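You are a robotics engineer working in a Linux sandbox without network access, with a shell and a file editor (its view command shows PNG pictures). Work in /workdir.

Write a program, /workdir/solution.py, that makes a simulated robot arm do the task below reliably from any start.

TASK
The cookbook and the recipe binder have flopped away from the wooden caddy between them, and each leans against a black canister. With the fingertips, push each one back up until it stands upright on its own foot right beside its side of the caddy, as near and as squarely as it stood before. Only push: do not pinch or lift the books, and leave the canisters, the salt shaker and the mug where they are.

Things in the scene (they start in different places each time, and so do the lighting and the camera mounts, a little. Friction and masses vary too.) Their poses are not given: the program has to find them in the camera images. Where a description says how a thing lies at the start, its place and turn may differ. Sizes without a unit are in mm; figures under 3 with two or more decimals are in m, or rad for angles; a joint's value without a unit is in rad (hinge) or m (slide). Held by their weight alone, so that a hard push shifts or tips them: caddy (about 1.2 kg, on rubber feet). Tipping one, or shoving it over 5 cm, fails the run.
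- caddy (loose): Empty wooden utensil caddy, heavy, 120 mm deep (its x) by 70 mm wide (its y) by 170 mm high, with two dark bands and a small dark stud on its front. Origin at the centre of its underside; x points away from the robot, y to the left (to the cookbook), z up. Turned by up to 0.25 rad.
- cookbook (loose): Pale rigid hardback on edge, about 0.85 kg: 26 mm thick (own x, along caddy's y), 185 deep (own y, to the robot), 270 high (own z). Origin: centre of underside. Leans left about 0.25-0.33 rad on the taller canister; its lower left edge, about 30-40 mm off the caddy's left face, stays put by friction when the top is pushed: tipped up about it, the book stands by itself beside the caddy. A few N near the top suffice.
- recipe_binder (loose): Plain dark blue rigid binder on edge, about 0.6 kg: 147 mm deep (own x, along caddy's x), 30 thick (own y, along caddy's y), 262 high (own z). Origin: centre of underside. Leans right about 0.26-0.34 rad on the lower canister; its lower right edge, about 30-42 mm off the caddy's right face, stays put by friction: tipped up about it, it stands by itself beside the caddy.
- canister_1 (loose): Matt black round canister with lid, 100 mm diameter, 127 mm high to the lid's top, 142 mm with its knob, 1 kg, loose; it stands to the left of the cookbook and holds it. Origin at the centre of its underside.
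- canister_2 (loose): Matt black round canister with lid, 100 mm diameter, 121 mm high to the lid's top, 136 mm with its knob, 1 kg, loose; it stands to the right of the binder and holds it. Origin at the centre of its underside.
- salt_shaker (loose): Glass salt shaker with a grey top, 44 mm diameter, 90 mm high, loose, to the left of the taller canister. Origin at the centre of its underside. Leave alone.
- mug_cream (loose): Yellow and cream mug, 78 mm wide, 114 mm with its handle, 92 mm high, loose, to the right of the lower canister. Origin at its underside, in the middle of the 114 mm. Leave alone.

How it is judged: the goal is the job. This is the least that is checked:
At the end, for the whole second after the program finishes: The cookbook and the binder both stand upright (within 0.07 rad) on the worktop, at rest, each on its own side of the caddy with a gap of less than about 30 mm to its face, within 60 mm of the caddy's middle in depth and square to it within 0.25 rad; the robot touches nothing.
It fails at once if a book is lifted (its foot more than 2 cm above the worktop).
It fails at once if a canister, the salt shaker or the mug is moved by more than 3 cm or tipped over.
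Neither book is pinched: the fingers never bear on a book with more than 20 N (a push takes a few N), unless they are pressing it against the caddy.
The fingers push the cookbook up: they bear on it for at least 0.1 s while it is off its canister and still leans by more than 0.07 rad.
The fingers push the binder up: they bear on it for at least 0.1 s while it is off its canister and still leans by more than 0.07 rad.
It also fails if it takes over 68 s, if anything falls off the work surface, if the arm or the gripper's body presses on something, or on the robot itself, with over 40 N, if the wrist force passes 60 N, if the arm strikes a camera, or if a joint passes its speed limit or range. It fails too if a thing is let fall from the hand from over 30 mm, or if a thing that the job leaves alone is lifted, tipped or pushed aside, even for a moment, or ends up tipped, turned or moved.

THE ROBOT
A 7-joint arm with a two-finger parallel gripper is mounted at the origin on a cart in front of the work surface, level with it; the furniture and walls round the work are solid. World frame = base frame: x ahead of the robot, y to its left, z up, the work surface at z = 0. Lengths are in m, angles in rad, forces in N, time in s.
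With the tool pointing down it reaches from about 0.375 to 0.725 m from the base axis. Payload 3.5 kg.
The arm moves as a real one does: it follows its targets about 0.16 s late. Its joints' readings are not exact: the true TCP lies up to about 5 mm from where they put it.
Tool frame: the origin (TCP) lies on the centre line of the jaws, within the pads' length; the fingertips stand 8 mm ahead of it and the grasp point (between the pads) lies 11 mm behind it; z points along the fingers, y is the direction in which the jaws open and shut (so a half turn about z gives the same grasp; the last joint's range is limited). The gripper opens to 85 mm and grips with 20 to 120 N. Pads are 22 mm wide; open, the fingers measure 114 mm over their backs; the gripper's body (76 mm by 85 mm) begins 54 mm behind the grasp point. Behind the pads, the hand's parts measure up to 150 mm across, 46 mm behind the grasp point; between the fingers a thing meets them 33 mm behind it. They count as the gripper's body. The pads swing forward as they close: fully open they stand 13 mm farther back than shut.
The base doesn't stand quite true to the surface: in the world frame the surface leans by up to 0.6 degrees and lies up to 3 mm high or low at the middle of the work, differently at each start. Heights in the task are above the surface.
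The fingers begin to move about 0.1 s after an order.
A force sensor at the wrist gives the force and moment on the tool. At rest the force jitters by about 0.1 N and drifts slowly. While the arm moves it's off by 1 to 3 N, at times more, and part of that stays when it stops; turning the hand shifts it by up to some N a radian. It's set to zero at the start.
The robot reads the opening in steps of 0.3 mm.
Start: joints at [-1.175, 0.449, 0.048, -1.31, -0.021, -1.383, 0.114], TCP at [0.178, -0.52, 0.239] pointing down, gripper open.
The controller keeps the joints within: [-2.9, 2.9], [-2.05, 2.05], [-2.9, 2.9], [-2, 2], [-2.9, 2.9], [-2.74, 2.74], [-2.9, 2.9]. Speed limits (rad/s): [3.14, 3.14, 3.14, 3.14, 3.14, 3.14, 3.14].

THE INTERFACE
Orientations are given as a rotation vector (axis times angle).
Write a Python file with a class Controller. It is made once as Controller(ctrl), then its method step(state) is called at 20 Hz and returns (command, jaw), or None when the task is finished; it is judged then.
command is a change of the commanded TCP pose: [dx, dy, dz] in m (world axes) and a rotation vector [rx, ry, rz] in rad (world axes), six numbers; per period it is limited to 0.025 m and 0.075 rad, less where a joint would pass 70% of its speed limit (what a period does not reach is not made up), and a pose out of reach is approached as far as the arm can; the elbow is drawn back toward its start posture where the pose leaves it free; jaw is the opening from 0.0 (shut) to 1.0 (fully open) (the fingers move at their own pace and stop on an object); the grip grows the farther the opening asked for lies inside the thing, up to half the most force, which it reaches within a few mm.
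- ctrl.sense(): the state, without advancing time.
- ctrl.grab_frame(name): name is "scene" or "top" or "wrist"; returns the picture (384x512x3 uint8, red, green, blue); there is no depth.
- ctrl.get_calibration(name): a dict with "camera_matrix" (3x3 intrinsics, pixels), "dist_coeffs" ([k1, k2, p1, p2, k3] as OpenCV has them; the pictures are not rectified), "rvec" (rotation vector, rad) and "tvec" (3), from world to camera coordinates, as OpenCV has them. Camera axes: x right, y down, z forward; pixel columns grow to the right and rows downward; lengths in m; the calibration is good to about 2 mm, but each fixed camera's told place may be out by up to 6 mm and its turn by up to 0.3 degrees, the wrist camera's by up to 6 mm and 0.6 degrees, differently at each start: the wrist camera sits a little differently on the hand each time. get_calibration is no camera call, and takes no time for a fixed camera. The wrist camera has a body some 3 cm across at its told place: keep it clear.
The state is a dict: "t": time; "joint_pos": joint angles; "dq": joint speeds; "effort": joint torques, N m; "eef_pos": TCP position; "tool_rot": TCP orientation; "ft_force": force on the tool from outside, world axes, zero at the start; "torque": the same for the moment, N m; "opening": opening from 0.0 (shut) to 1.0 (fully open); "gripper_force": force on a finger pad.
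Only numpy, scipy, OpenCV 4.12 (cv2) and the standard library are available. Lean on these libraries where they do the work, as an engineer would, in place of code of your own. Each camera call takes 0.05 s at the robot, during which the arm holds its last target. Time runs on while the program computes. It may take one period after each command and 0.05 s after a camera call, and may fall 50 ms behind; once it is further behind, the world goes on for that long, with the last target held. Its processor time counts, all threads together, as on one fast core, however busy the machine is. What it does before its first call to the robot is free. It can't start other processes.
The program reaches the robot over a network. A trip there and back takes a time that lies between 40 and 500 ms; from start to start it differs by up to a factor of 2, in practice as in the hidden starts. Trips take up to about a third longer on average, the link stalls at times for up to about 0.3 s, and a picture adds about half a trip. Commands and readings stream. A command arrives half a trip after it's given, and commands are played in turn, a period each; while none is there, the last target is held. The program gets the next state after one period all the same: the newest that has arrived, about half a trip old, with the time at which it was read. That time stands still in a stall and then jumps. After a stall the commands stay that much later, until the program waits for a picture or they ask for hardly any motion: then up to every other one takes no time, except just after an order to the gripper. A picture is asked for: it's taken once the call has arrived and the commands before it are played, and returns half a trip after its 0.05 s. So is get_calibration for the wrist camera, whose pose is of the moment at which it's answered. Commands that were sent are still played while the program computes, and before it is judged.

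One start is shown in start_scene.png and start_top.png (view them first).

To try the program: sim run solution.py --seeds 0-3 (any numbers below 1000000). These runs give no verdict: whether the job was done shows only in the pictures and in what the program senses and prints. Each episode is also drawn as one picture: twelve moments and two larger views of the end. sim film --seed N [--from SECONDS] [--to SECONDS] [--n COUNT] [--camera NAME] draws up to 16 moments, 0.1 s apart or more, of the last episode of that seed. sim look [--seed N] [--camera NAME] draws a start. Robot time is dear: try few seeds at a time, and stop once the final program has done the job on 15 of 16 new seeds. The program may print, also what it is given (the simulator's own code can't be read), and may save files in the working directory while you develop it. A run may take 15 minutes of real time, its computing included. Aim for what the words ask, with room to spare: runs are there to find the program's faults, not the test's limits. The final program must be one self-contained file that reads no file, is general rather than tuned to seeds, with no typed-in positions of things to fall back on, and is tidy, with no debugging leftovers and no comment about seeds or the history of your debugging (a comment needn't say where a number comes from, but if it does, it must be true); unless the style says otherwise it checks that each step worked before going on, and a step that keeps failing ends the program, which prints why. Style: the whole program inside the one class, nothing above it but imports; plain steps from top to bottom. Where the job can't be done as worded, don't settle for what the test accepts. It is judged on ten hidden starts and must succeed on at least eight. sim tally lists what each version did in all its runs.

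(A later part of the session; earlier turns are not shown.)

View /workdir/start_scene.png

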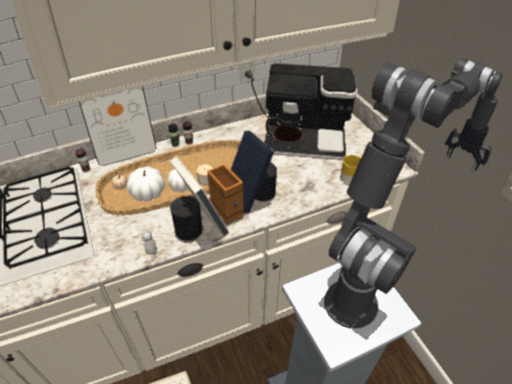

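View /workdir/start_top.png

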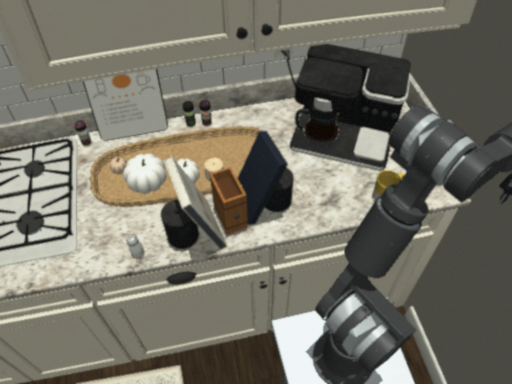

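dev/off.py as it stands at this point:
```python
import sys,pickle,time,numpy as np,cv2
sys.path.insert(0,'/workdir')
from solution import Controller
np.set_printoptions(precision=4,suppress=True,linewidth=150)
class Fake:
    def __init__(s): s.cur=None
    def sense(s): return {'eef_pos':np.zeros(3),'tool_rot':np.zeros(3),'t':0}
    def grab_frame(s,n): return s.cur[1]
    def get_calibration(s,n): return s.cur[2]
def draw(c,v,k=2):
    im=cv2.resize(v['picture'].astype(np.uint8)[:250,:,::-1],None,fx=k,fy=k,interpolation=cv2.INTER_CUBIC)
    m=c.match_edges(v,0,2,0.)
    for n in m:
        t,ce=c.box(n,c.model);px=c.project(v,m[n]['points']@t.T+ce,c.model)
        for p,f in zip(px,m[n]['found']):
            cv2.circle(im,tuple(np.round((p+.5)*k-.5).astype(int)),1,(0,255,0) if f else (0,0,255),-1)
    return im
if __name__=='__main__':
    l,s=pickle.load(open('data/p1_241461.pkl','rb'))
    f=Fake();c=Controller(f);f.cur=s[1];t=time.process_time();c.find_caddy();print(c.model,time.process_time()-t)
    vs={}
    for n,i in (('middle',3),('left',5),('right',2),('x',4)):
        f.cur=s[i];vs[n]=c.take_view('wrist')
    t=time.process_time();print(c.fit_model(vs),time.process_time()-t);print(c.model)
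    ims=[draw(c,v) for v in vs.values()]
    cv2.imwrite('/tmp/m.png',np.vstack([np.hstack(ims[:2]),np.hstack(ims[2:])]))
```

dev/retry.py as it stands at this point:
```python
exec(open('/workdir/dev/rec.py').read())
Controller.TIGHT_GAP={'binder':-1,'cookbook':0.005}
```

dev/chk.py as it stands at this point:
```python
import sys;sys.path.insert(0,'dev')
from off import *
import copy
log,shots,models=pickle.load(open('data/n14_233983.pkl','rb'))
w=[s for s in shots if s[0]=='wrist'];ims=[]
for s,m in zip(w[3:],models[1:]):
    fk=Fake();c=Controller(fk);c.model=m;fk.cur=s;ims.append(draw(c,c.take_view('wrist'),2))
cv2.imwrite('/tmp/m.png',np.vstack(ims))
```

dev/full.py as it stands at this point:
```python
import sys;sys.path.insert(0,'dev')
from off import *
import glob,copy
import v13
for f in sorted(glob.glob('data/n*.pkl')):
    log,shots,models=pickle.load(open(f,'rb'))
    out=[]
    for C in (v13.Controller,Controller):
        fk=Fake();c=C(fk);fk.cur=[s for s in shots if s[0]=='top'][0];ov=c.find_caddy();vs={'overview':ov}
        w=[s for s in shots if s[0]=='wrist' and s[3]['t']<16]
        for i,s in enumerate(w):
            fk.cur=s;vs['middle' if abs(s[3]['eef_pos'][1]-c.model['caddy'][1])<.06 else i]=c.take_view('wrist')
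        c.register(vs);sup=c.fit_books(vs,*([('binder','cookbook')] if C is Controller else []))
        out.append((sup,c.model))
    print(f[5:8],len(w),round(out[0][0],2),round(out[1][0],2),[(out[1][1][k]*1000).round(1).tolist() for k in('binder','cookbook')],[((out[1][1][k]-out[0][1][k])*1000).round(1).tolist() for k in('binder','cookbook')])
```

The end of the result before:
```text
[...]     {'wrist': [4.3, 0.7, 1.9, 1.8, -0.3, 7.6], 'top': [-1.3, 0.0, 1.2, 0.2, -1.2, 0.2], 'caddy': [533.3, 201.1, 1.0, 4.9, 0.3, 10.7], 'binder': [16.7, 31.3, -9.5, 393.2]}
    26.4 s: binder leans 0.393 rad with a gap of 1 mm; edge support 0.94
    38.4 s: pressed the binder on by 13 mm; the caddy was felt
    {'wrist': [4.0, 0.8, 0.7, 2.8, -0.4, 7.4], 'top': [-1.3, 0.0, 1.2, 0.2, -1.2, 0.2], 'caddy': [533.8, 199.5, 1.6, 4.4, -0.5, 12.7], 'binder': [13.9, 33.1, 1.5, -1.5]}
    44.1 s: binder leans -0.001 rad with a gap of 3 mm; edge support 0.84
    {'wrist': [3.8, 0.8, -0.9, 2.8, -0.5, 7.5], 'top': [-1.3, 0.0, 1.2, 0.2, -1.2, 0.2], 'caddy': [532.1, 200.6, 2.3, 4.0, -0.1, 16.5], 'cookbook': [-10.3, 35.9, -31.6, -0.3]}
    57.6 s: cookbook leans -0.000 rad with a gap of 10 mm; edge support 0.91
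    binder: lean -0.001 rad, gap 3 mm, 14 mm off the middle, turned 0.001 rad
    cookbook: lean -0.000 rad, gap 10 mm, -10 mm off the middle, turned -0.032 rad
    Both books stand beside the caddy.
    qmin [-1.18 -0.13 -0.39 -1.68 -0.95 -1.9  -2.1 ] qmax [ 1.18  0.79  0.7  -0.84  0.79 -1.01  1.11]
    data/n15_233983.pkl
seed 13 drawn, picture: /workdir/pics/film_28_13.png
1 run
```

```bash
cd /workdir && sed -n 20,200p solution.py; awk 'length>110' solution.py; python3 -m pyflakes solution.py 2>&1 | head; for n in $(grep -oE '^    [A-Z_]+ =' solution.py | tr -d ' ='); do c=$(grep -c "self\.$n" solution.py); [ $c -eq 0 ] && echo unused $n; done
```

```bash
cd /workdir && sim run solution.py --seeds 100-103
```

```text
    A "spot" is a place for the fingertips on a book's outer face: the lean that the book has
    when they touch it there, the offset from its middle in depth, and the distance below its top.
    """

    PERIOD = 0.05

    # Depth, width and height, along the caddy's axes.
    SIZE = {"caddy": np.array([0.120, 0.070, 0.170]),
            "binder": np.array([0.147, 0.030, 0.262]),
            "cookbook": np.array([0.185, 0.026, 0.270])}
    SIDE = {"binder": -1, "cookbook": 1}
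    CADDY_WALL = 0.007

    # How far each entry of the model may be expected to lie from its first guess.
    SPREAD = {"caddy": [0.02, 0.02, 0.002, 0.005, 0.005, 0.1],
              "binder": [0.02, 0.006, 0.03, 0.1],
              "cookbook": [0.02, 0.006, 0.03, 0.1],
              "wrist": [0.003, 0.003, 0.003, 0.005, 0.005, 0.005],
              "top": [0.004, 0.004, 0.004, 0.004, 0.004, 0.004]}

    # Wrist views: TCP offset from the caddy's foot, then the hand's pitch, roll and spin.
    VIEWS = {"left": ([-0.11, 0.15, 0.42], 0.26, -0.25, 0.0),
             "middle": ([-0.11, 0.0, 0.44], 0.26, 0.0, 0.0),
             "right": ([-0.11, -0.15, 0.42], 0.26, 0.25, 0.0),
             "across": ([-0.09, -0.21, 0.41], 0.3, 0.5, np.pi / 2)}
    FINGER_ROW = 222        # the fingers hide the wrist picture below this row
    MIN_SUPPORT = 0.55      # share of a box's visible outline that must lie on edges

    WRIST_LENGTH = 0.313    # from the TCP back to the wrist joint
    TIP_AHEAD = 0.008
    PAD_HALF_WIDTH = 0.011
    CLEAR_HEIGHT = 0.32

    EXTRA_ROLL = 0.24       # the hand slants more than the book, so that the tips meet it first
    BELOW_TOP = 0.030
    STANDOFF_LEAN = 0.11
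    END_LEAN = 0.02         # well past the lean of about 0.1 at which a book tips over by itself
    PUSH_SPEED = 0.05
    RETURN_SPEED = 0.11
    FORCE_LIMIT = 8.0

    # A foot nearer than this may come down on the caddy's rubber feet. The binder's is slippery
    # and creeps inward under the push.
    TIGHT_GAP = {"binder": 0.011, "cookbook": 0.005}
    DRAGS = (0.010, 0.015)          # at the first try and at the second
    DRAG_END = -0.056               # in depth from the middle
    DRAG_LEANS = (0.045, 0.11)      # how far the book has risen when the drag starts and ends
    PRESS_SPEED = 0.007
    PRESS_FORCE = 1.2
    PRESS_ON = 0.0035               # past the felt contact
    PRESS_RANGE = (0.0045, 0.010)   # least and most, past the contact that the model expects

    UPRIGHT = 0.04
    MAX_GAP = 0.025
    MAX_SHIFT = 0.05
    MAX_TURN = 0.15

    def __init__(self, ctrl):
        self.ctrl = ctrl
        self.state = ctrl.sense()
        self.position = np.array(self.state["eef_pos"])
        self.rotation = Rotation.from_rotvec(self.state["tool_rot"])
        self.model = {"wrist": np.zeros(6), "top": np.zeros(6)}
        self.script = self.run()

    def step(self, state):
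        self.state = state
        try:
            command = next(self.script, None)
        except RuntimeError as error:
            print(f"Stopped at {state['t']:.1f} s: {error}")
            return None
        return None if command is None else (command, 0.0)

    # ------------------------------------------------------------------ the job

    def run(self):
        overview = self.find_caddy()
        yield from self.swing_in()
        yield from self.survey(("left", "middle", "across"), ("binder", "cookbook"), overview)

        for book in ("binder", "cookbook"):
            for attempt, drag in enumerate(self.DRAGS):
                tight = attempt > 0 or self.gap(book) < self.TIGHT_GAP[book]
                yield from self.stand_up(book, tight, drag)
                yield from self.inspect(book)
                if self.model[book][3] < self.UPRIGHT:
                    break
            else:
                raise RuntimeError(f"the {book} still leans after two tries")

        self.check_place("binder")
        self.check_place("cookbook")
        print("Both books stand beside the caddy.")

    def swing_in(self):
        """Rise and come round the base, short of the worktop and the wall cabinets."""
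        yield from self.move([0.37, -0.27, 0.41], self.hand(0.1, 0.0, -0.6), speed=0.4)

    def survey(self, names, books, overview=None):
        """Take the named wrist views and find these books in them; a poor fit is tried afresh."""
        for _ in range(2):
            views = {"overview": overview} if overview else {}
            for name in names:
                offset, pitch, roll, spin = self.VIEWS[name]
                target = np.append(self.model["caddy"][:2], 0.0) + offset
                yield from self.move(target, self.hand(pitch, roll, spin))
                yield from self.settle()
                views[name] = self.take_view("wrist")
            if overview:
                self.register(views)
            support = self.fit_books(views, books)
            print(f"{self.state['t']:.1f} s: " + "; ".join(
                f"{book} leans {self.model[book][3]:.3f} rad with a gap of {self.gap(book) * 1000:.0f} mm"
                for book in books) + f"; edge support {support:.2f}")
            if support > self.MIN_SUPPORT:
                return
        raise RuntimeError(f"the {' and the '.join(books)} cannot be made out beside the caddy")

    def inspect(self, book):
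        """Measure one book anew from its own side, keeping the rest of the model."""
        known = dict(self.model)
        yield from self.survey(["left" if self.SIDE[book] > 0 else "right"], [book])
        self.model = {**known, book: self.model[book]}

    def gap(self, book):
        """The gap between the caddy and the book, once the book is tipped up about its pivot."""
        return self.model[book][1] - self.SIZE[book][1]

    def stand_up(self, book, tight, drag):
        """Come down outside the book, push it up along its arc, and go back the same way.

        The caddy's rubber feet stick out a little. A book whose foot is tight against the caddy
        comes down on them and falls back, so it is worked clear on the way up: dragging the
        fingertips toward the robot swings the far end of its foot out, and a light press
        against the caddy's rim then levers the near end out and leaves the book square.
        """
        shift, _, _, lean = self.model[book]
        first = last = 0.0
        if tight:
            last = self.DRAG_END - min(shift, 0.0)      # stay within the caddy's depth
            first = last + drag
        start = np.array([lean + self.STANDOFF_LEAN, first, self.BELOW_TOP])
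        hand = self.push_hand(book, start, lean + self.EXTRA_ROLL)
        hand_above = self.push_hand(book, start, lean)
        beside = self.push_point(book, start, hand)
        above = np.append(beside[:2], self.CLEAR_HEIGHT)

        for target, rotation, speed in ((above, hand_above, 0.3), (beside, hand, 0.17)):
            yield from self.move(target, rotation, speed)
            yield from self.settle()
            if np.linalg.norm(self.state["eef_pos"] - target) > 0.007:
                raise RuntimeError(f"the fingers cannot get beside the {book}")

        spots = [start, [self.END_LEAN, last, self.BELOW_TOP]]
        if tight:
            early, late = np.maximum(lean - np.array(self.DRAG_LEANS), self.END_LEAN)
            spots[1:1] = [[early, first, self.BELOW_TOP], [late, last, self.BELOW_TOP]]
        spot, free = yield from self.push(book, hand, spots)
        if free:
            yield from self.wait(0.8)   # the fingers stay to catch the book's rocking
            if tight:
                spot = yield from self.press(book, hand, spot)
        else:
            print(f"{self.state['t']:.1f} s: the {book} resists, backing off")

        # Going back along the arc lets a book that has not tipped over down gently.
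        yield from self.follow(book, hand, spot, start, self.RETURN_SPEED)
        yield from self.move(above, hand_above)

    def push(self, book, hand, spots):
        """Take the fingertips through the spots; returns where they stopped, and if all was free."""
        rest_force = np.array(self.state["ft_force"])
        for start, end in itertools.pairwise(spots):
            for spot in self.stroke(book, hand, start, end, self.PUSH_SPEED):
                yield self.command(self.push_point(book, spot, hand), hand)
                if np.linalg.norm(self.state["ft_force"] - rest_force) > self.FORCE_LIMIT:
                    return spot, False
        return spot, True

    def press(self, book, hand, start):
```

```text
seed 100: ran (42.92 s, 3.51 s of it while the program computed)
  peaks (forces smoothed over 0.04 s; joint_speed as a share of its limit): {'wrist_N': 1.84, 'joint_speed': 0.61}
  printed:
    11.6 s: binder leans 0.296 rad with a gap of 11 mm; cookbook leans 0.341 rad with a gap of 8 mm; edge support 0.83
    26.1 s: binder leans -0.010 rad with a gap of 10 mm; edge support 0.83
    40.7 s: cookbook leans -0.004 rad with a gap of 7 mm; edge support 0.94
    binder: lean -0.010 rad, gap 10 mm, -9 mm off the middle, turned -0.015 rad
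    cookbook: lean -0.004 rad, gap 7 mm, 2 mm off the middle, turned -0.017 rad
    Both books stand beside the caddy.
seed 101: ran (44.85 s, 3.64 s of it while the program computed)
  peaks (forces smoothed over 0.04 s; joint_speed as a share of its limit): {'wrist_N': 3.02, 'joint_speed': 0.7}
  printed:
    9.9 s: binder leans 0.373 rad with a gap of 1 mm; cookbook leans 0.383 rad with a gap of 8 mm; edge support 0.82
    22.7 s: pressed the binder on by 11 mm; the caddy was felt
    27.5 s: binder leans -0.010 rad with a gap of 6 mm; edge support 0.96
    42.8 s: cookbook leans 0.002 rad with a gap of 9 mm; edge support 0.94
    binder: lean -0.010 rad, gap 6 mm, 0 mm off the middle, turned -0.000 rad
    cookbook: lean 0.002 rad, gap 9 mm, 4 mm off the middle, turned 0.003 rad
    Both books stand beside the caddy.
seed 102: ran (43.48 s, 3.64 s of it while the program computed)
  peaks (forces smoothed over 0.04 s; joint_speed as a share of its limit): {'wrist_N': 2.27, 'joint_speed': 0.65}
  printed:
    9.9 s: binder leans 0.427 rad with a gap of -0 mm; cookbook leans 0.298 rad with a gap of 10 mm; edge support 0.89
    22.9 s: pressed the binder on by 9 mm; the caddy was felt
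    27.9 s: binder leans -0.001 rad with a gap of 10 mm; edge support 0.96
    41.4 s: cookbook leans -0.001 rad with a gap of 9 mm; edge support 0.87
    binder: lean -0.001 rad, gap 10 mm, -15 mm off the middle, turned -0.018 rad
    cookbook: lean -0.001 rad, gap 9 mm, 7 mm off the middle, turned 0.005 rad
    Both books stand beside the caddy.
seed 103: ran (48.12 s, 3.83 s of it while the program computed)
  peaks (forces smoothed over 0.04 s; joint_speed as a share of its limit): {'wrist_N': 2.57, 'joint_speed': 0.61}
  printed:
    9.7 s: binder leans 0.416 rad with a gap of 1 mm; cookbook leans 0.374 rad with a gap of 3 mm; edge support 0.88
    23.5 s: pressed the binder on by 11 mm; the caddy was felt
    28.5 s: binder leans -0.128 rad with a gap of 19 mm; edge support 0.74
    41.1 s: pressed the cookbook on by 13 mm; the caddy was felt
    46.1 s: cookbook leans -0.003 rad with a gap of 5 mm; edge support 0.98
    binder: lean -0.128 rad, gap 19 mm, 4 mm off the middle, turned -0.047 rad
    Stopped at 46.1 s: the binder is up, but does not stand squarely beside the caddy
seed 100 drawn, picture: /workdir/pics/film_32_100.png
seed 101 drawn, picture: /workdir/pics/film_32_101.png
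seed 102 drawn, picture: /workdir/pics/film_32_102.png
seed 103 drawn, picture: /workdir/pics/film_32_103.png
4 run
```

View /workdir/pics/film_32_103.png

```bash
cd /workdir && sim film --seed 103 --from 17 --to 30.5 --n 16 --camera wrist
```

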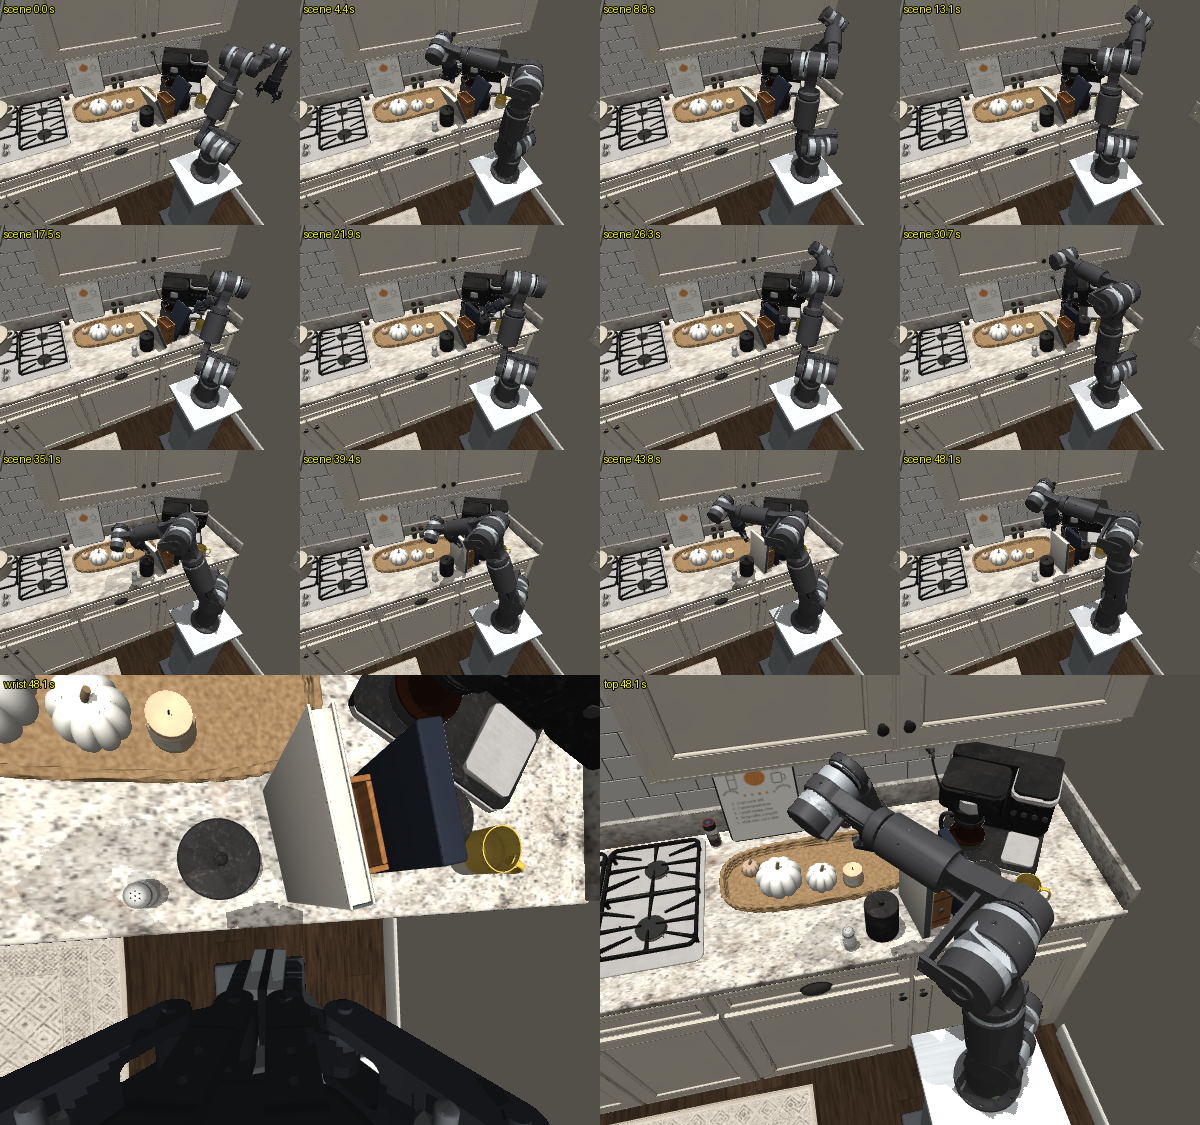

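```text
picture: /workdir/pics/part_13_103.png
```

View /workdir/pics/part_13_103.png

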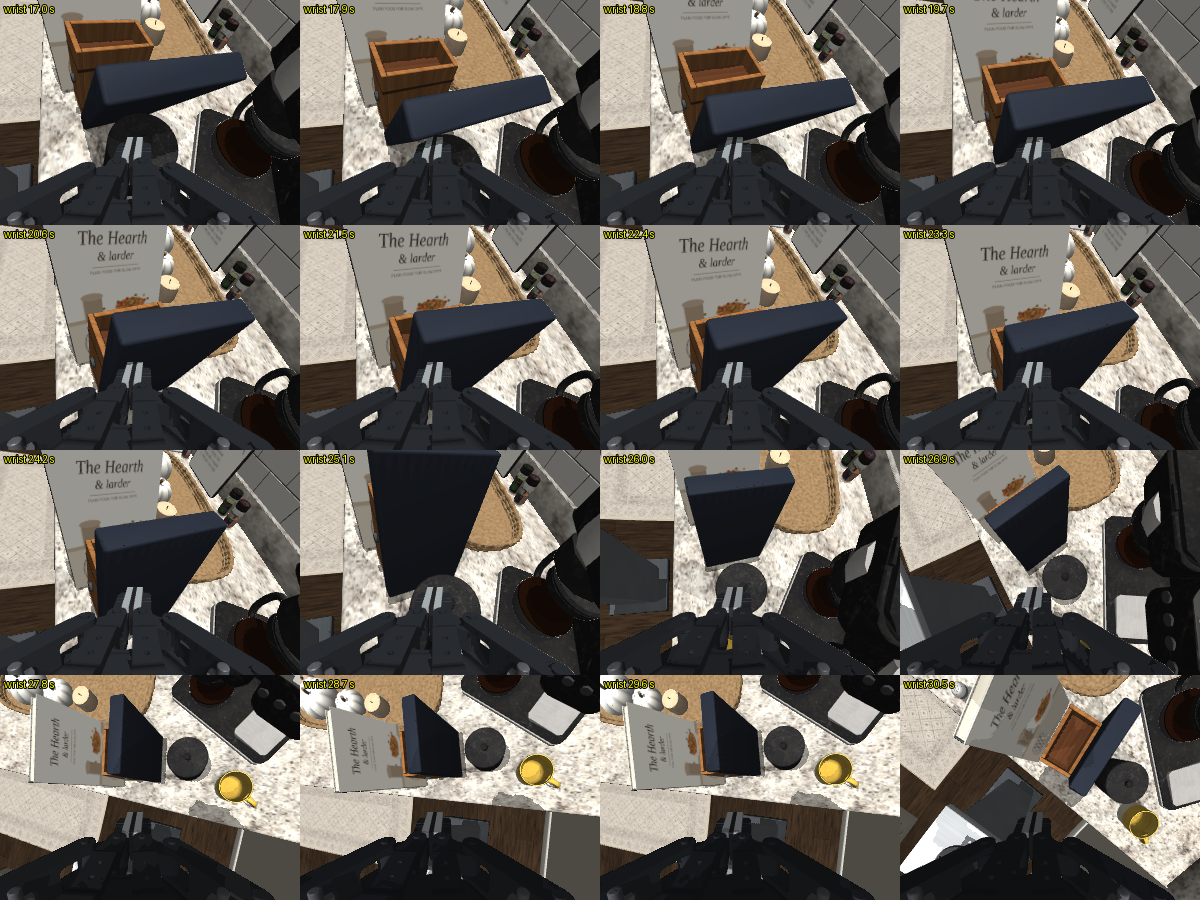

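```bash
cd /workdir && cat > dev/rec3.py <<'E'
exec(open('/workdir/dev/rec.py').read())
Rec=Controller
class Controller(Rec):
    def run(s):
        try: yield from Rec.run(s)
        except RuntimeError as e: print(e)
        yield from s.survey(('left','middle','right'),('binder','cookbook'))
E
sim run dev/rec3.py --seeds 103 && f=$(ls data/n16*) && sed "s#data/n14_233983.pkl#$f#; s/w\[3:\],models\[1:\]/w[3:5]+w[-1:],models[1:]/" dev/chk.py > /tmp/chk.py && python3 /tmp/chk.py
```

View /tmp/m.png

```text
seed 103: ran (56.33 s, 5.71 s of it while the program computed)
  peaks (forces smoothed over 0.04 s; joint_speed as a share of its limit): {'wrist_N': 2.59, 'joint_speed': 0.62}
  printed:
    {'wrist': [2.5, 1.7, 3.1, -3.0, 0.2, 3.7], 'top': [-4.1, 2.4, 2.0, -2.8, -6.0, 0.0], 'caddy': [526.4, 2.8, -1.9, -0.6, -3.0, 160.9], 'binder': [9.3, 31.1, -43.6, 415.6], 'cookbook': [8.4, 29.5, 32.6, 373.7]}
    9.8 s: binder leans 0.416 rad with a gap of 1 mm; cookbook leans 0.374 rad with a gap of 3 mm; edge support 0.89
    23.9 s: pressed the binder on by 11 mm; the caddy was felt
    {'wrist': [2.5, 1.7, 3.1, -2.4, 0.2, 3.6], 'top': [-4.1, 2.4, 2.0, -2.8, -6.0, 0.0], 'caddy': [526.4, 1.4, -2.0, -0.5, -3.7, 154.9], 'binder': [1.8, 45.5, -8.1, 1.8]}
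    28.9 s: binder leans 0.002 rad with a gap of 16 mm; edge support 0.76
    42.4 s: pressed the cookbook on by 13 mm; the caddy was felt
    {'wrist': [2.5, 1.7, 2.9, -1.3, 0.0, 4.1], 'top': [-4.1, 2.4, 2.0, -2.8, -6.0, 0.0], 'caddy': [526.2, 2.8, -1.9, -0.7, -4.7, 164.9], 'cookbook': [9.5, 31.4, 4.0, -2.7]}
    47.4 s: cookbook leans -0.003 rad with a gap of 5 mm; edge support 0.98
    binder: lean 0.002 rad, gap 16 mm, 2 mm off the middle, turned -0.008 rad
    cookbook: lean -0.003 rad, gap 5 mm, 10 mm off the middle, turned 0.004 rad
    Both books stand beside the caddy.
    {'wrist': [2.5, 1.5, 4.0, -1.6, -0.0, 2.4], 'top': [-4.1, 2.4, 2.0, -2.8, -6.0, 0.0], 'caddy': [525.9, 2.5, -1.9, -0.0, -4.7, 160.2], 'binder': [7.1, 45.4, -4.4, 2.1], 'cookbook': [8.9, 31.8, 8.6, -1.0]}
    52.7 s: binder leans 0.002 rad with a gap of 15 mm; cookbook leans -0.001 rad with a gap of 6 mm; edge support 0.89
    qmin [-1.17 -0.17 -0.47 -1.68 -0.54 -1.82 -2.33] qmax [ 0.94  0.6   0.64 -1.09  0.86 -1.3   0.81]
    data/n16_226454.pkl
seed 103 drawn, picture: /workdir/pics/film_33_103.png
1 run
```

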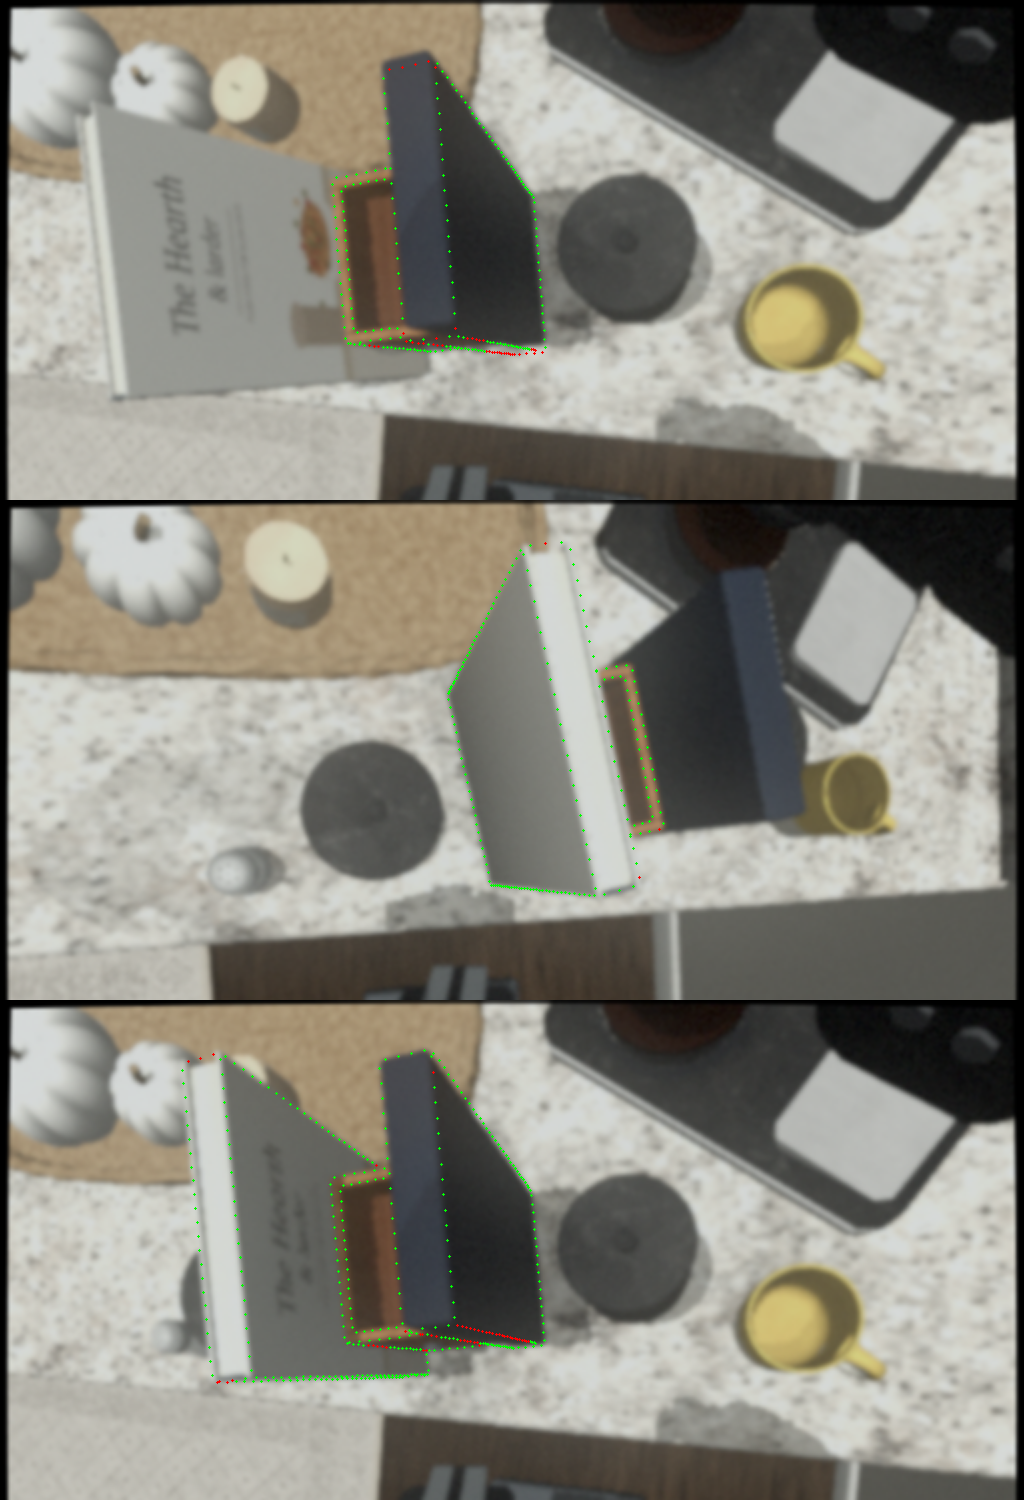

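```bash
cd /workdir && cat > dev/press2.py <<'E'
import sys;sys.path.insert(0,'dev')
from off import *
import glob
from scipy.spatial.transform import Rotation as R
out=[]
for fn in sorted(glob.glob('data/n*.pkl')):
    if fn[5:8] in('n00','n01','n14'): continue
    l,s,ms=pickle.load(open(fn,'rb'));m=ms[0]
    c=Controller(Fake());c.model=m;t,ce=c.box('caddy',m)
    T=np.array([x[0]['t'] for x in l]);P=np.array([x[0]['eef_pos']+R.from_rotvec(x[0]['tool_rot']).apply([.011,0,.008]) for x in l]);F=np.array([x[0]['ft_force'] for x in l])@t
    C=np.array([x[1]+R.from_rotvec(x[2]).apply([.011,0,.008]) for x in l]);C=(C-ce)@t+[0,0,.085]
    P=(P-ce)@t+[0,0,.085];ok=(P[:,2]<.26)&(P[:,1]<0)&(T>8);pen=np.where(ok,(P[:,1]+.065)*1000,-99);i=pen.argmax()
    k=np.arange(i-80,i+15);k0=k[(pen[k]>-15)&(k<i)][:22];f=F[k]-np.median(F[k0[-12:]],0);tt=T[k]-T[i]+4.5
    im=np.full((220,560,3),255,np.uint8)
    for a in range(-3,4): cv2.line(im,(0,140+a*40),(950,140+a*40),(220,220,220) if a else (150,150,150))
    for j,col in ((0,(0,160,0)),(1,(0,0,255)),(2,(255,0,0))): cv2.polylines(im,[np.c_[tt*100,140+f[:,j]*40].astype(np.int32)],False,col,1)
    cv2.polylines(im,[np.c_[tt*100,140-pen[k]*8].astype(np.int32)],False,(0,0,0),1)
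    cv2.polylines(im,[np.c_[tt*100,140-(C[k,1]+.065)*8000].astype(np.int32)],False,(150,150,150),1)
    fin=[x for x in ms[1:] if 'binder' in x][-1]['binder']
    cv2.putText(im,fn[5:8]+' pen %.1f gap0 %.0f gap %.1f turn %.3f z %.0f'%(pen.max(),m['binder'][1]*1000-30,fin[1]*1000-30,fin[2],P[i,2]*1000),(5,15),0,.5,(0,0,0));out.append(im)
out+=[out[0]*0]*(-len(out)%3)
cv2.imwrite('/tmp/m.png',np.vstack([np.hstack(out[i:i+3]) for i in range(0,len(out),3)]))
E
python3 dev/press2.py
```

View /tmp/m.png

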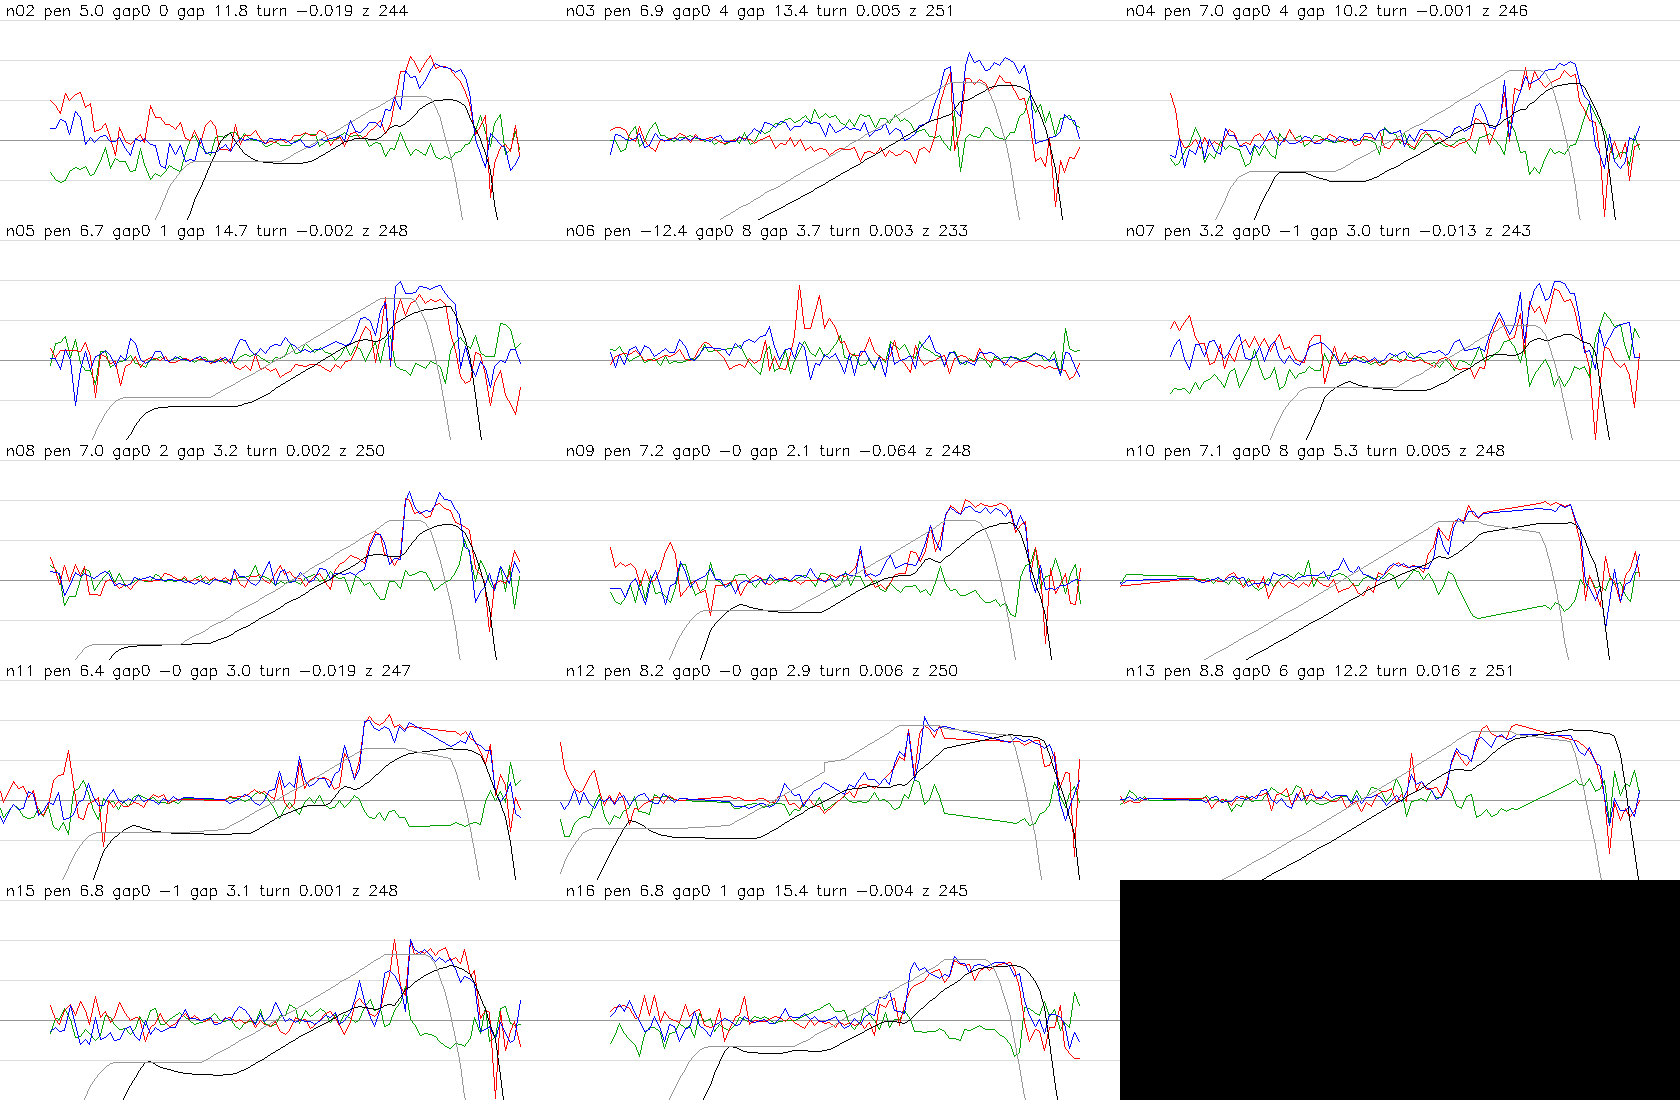

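```bash
cd /workdir && python3 - <<'E'
import pickle,glob,numpy as np
for f in sorted(glob.glob('data/n1*'))[-4:]:
    l=pickle.load(open(f,'rb'))[0];d=np.diff([x[0]['t'] for x in l]);z=(d<1e-9).astype(int)
    import itertools
    print(f,len(d),z.sum(),[len(list(g)) for k,g in itertools.groupby(z) if k])
E
cat > dev/single7.py <<'E'
import sys;sys.path.insert(0,'dev')
from off import *
import glob,copy
def mk(mode):
    class C(Controller):
        def fit_books(self, views, books):
            self.forget_books();V=views.values()
            square = self.grid(np.linspace(-0.036, 0.036, 25 if 'fine' in mode else 13), np.linspace(0.028, 0.048, 6),[0.0], np.arange(-0.02, 0.56, 0.012))
            nearby = self.grid([-0.003, 0.0, 0.003], np.linspace(-0.006, 0.006, 5),np.linspace(-0.12, 0.12, 9), np.linspace(-0.14, 0.14, 29))
            small = self.grid(np.linspace(-.008,.008,9), np.linspace(-0.003, 0.003, 3),np.linspace(-0.03, 0.03, 5), np.r_[np.linspace(-.01,.01,5)])
            for book in books:
                self.search(V, book, square)
                for _ in range(2 if 'twice' in mode else 1):
                    c=self.model[book] + nearby
                    if 'clip' in mode: c=c[c[:,3]>-.05]
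                    self.search(V, book, c)
                if 'small' in mode: self.search(V,book,self.model[book]+small)
            return self.refine(views, ((3, 4, 0.005), (0, 3, 0.005), (0, 2, 0.0)))
    return C
cases=[];rng=np.random.default_rng(0)
for f in sorted(glob.glob('data/n*.pkl')):
    log,shots,models=pickle.load(open(f,'rb'))
    if 'wrist' not in models[0]: continue
    base={k:v for k,v in models[0].items() if k in('caddy','wrist','top')}
    for s in [s for s in shots if s[0]=='wrist']:
        dy=s[3]['eef_pos'][1]-base['caddy'][1];t=s[3]['t']
        if not .12<abs(dy)<.18: continue
        book='cookbook' if dy>0 else 'binder'
        lean=t<16 or 'n14' in f or('n15' in f and t<30)
        ref=models[0][book] if lean else [m for m in models if book in m][-1][book]
        for j in range(5):
            b=copy.deepcopy(base);b['caddy']=b['caddy']+rng.normal(0,1,6)*[.001,.0007,.0003,0,0,.004]
            cases.append((f[5:8],book,b,s,ref))
def job(mode):
    bad=[];sups=[];t=time.process_time();E=[]
    for f,book,base,s,ref in cases:
        fk=Fake();c=mk(mode)(fk);c.model=copy.deepcopy(base);fk.cur=s
        sup=c.fit_books({0:c.take_view('wrist')},[book])
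        if abs(c.model[book][3]-ref[3])>.035: bad.append((f,book[0],round(float(ref[3]),2),round(float(c.model[book][3]),2),round(float(sup),2)))
        else: sups.append(sup);E.append(abs(c.model[book]-ref))
    return mode,round((time.process_time()-t)/len(cases),2),bad,np.sort(sups)[:8].round(2),np.max(E,0)
import multiprocessing as mp
cv2.setNumThreads(1);print(len(cases))
with mp.Pool(4) as P:
    for r in P.imap(job,['cur','clip','fine','fine clip','twice','small','small clip','fine small clip']): print(*r,flush=True)
E
OMP_NUM_THREADS=1 OPENBLAS_NUM_THREADS=1 python3 dev/single7.py
```

```text
data/n13_242086.pkl 742 0 []
data/n14_233983.pkl 782 6 [3, 3]
data/n15_233983.pkl 1000 6 [3, 3]
data/n16_226454.pkl 900 1 [1]
180
cur 0.36 [('n13', 'c', 0.32, -0.04, 0.59)] [0.76 0.76 0.77 0.77 0.77 0.79 0.79 0.79] [0.0093 0.0033 0.038  0.0152]
clip 0.33 [('n13', 'c', 0.32, -0.04, 0.59)] [0.76 0.76 0.77 0.77 0.77 0.79 0.79 0.79] [0.0093 0.0033 0.038  0.0152]
fine 0.47 [('n13', 'c', 0.32, -0.04, 0.59)] [0.76 0.76 0.77 0.77 0.77 0.78 0.79 0.79] [0.0093 0.0033 0.038  0.0152]
fine clip 0.46 [('n13', 'c', 0.32, -0.04, 0.59)] [0.76 0.76 0.77 0.77 0.77 0.78 0.79 0.79] [0.0093 0.0033 0.038  0.0152]
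twice 0.49 [('n13', 'c', 0.32, -0.04, 0.59)] [0.76 0.76 0.77 0.77 0.77 0.79 0.79 0.79] [0.0093 0.0033 0.038  0.0152]
small 0.38 [('n13', 'c', 0.32, -0.04, 0.59)] [0.75 0.77 0.77 0.77 0.77 0.79 0.8  0.8 ] [0.0083 0.0034 0.0282 0.0158]
small clip 0.36 [('n13', 'c', 0.32, -0.04, 0.59)] [0.75 0.77 0.77 0.77 0.77 0.79 0.8  0.8 ] [0.0083 0.0034 0.0282 0.0158]
fine small clip 0.48 [('n13', 'c', 0.32, -0.04, 0.59)] [0.75 0.77 0.77 0.77 0.77 0.79 0.79 0.8 ] [0.0083 0.0034 0.0282 0.0158]
```

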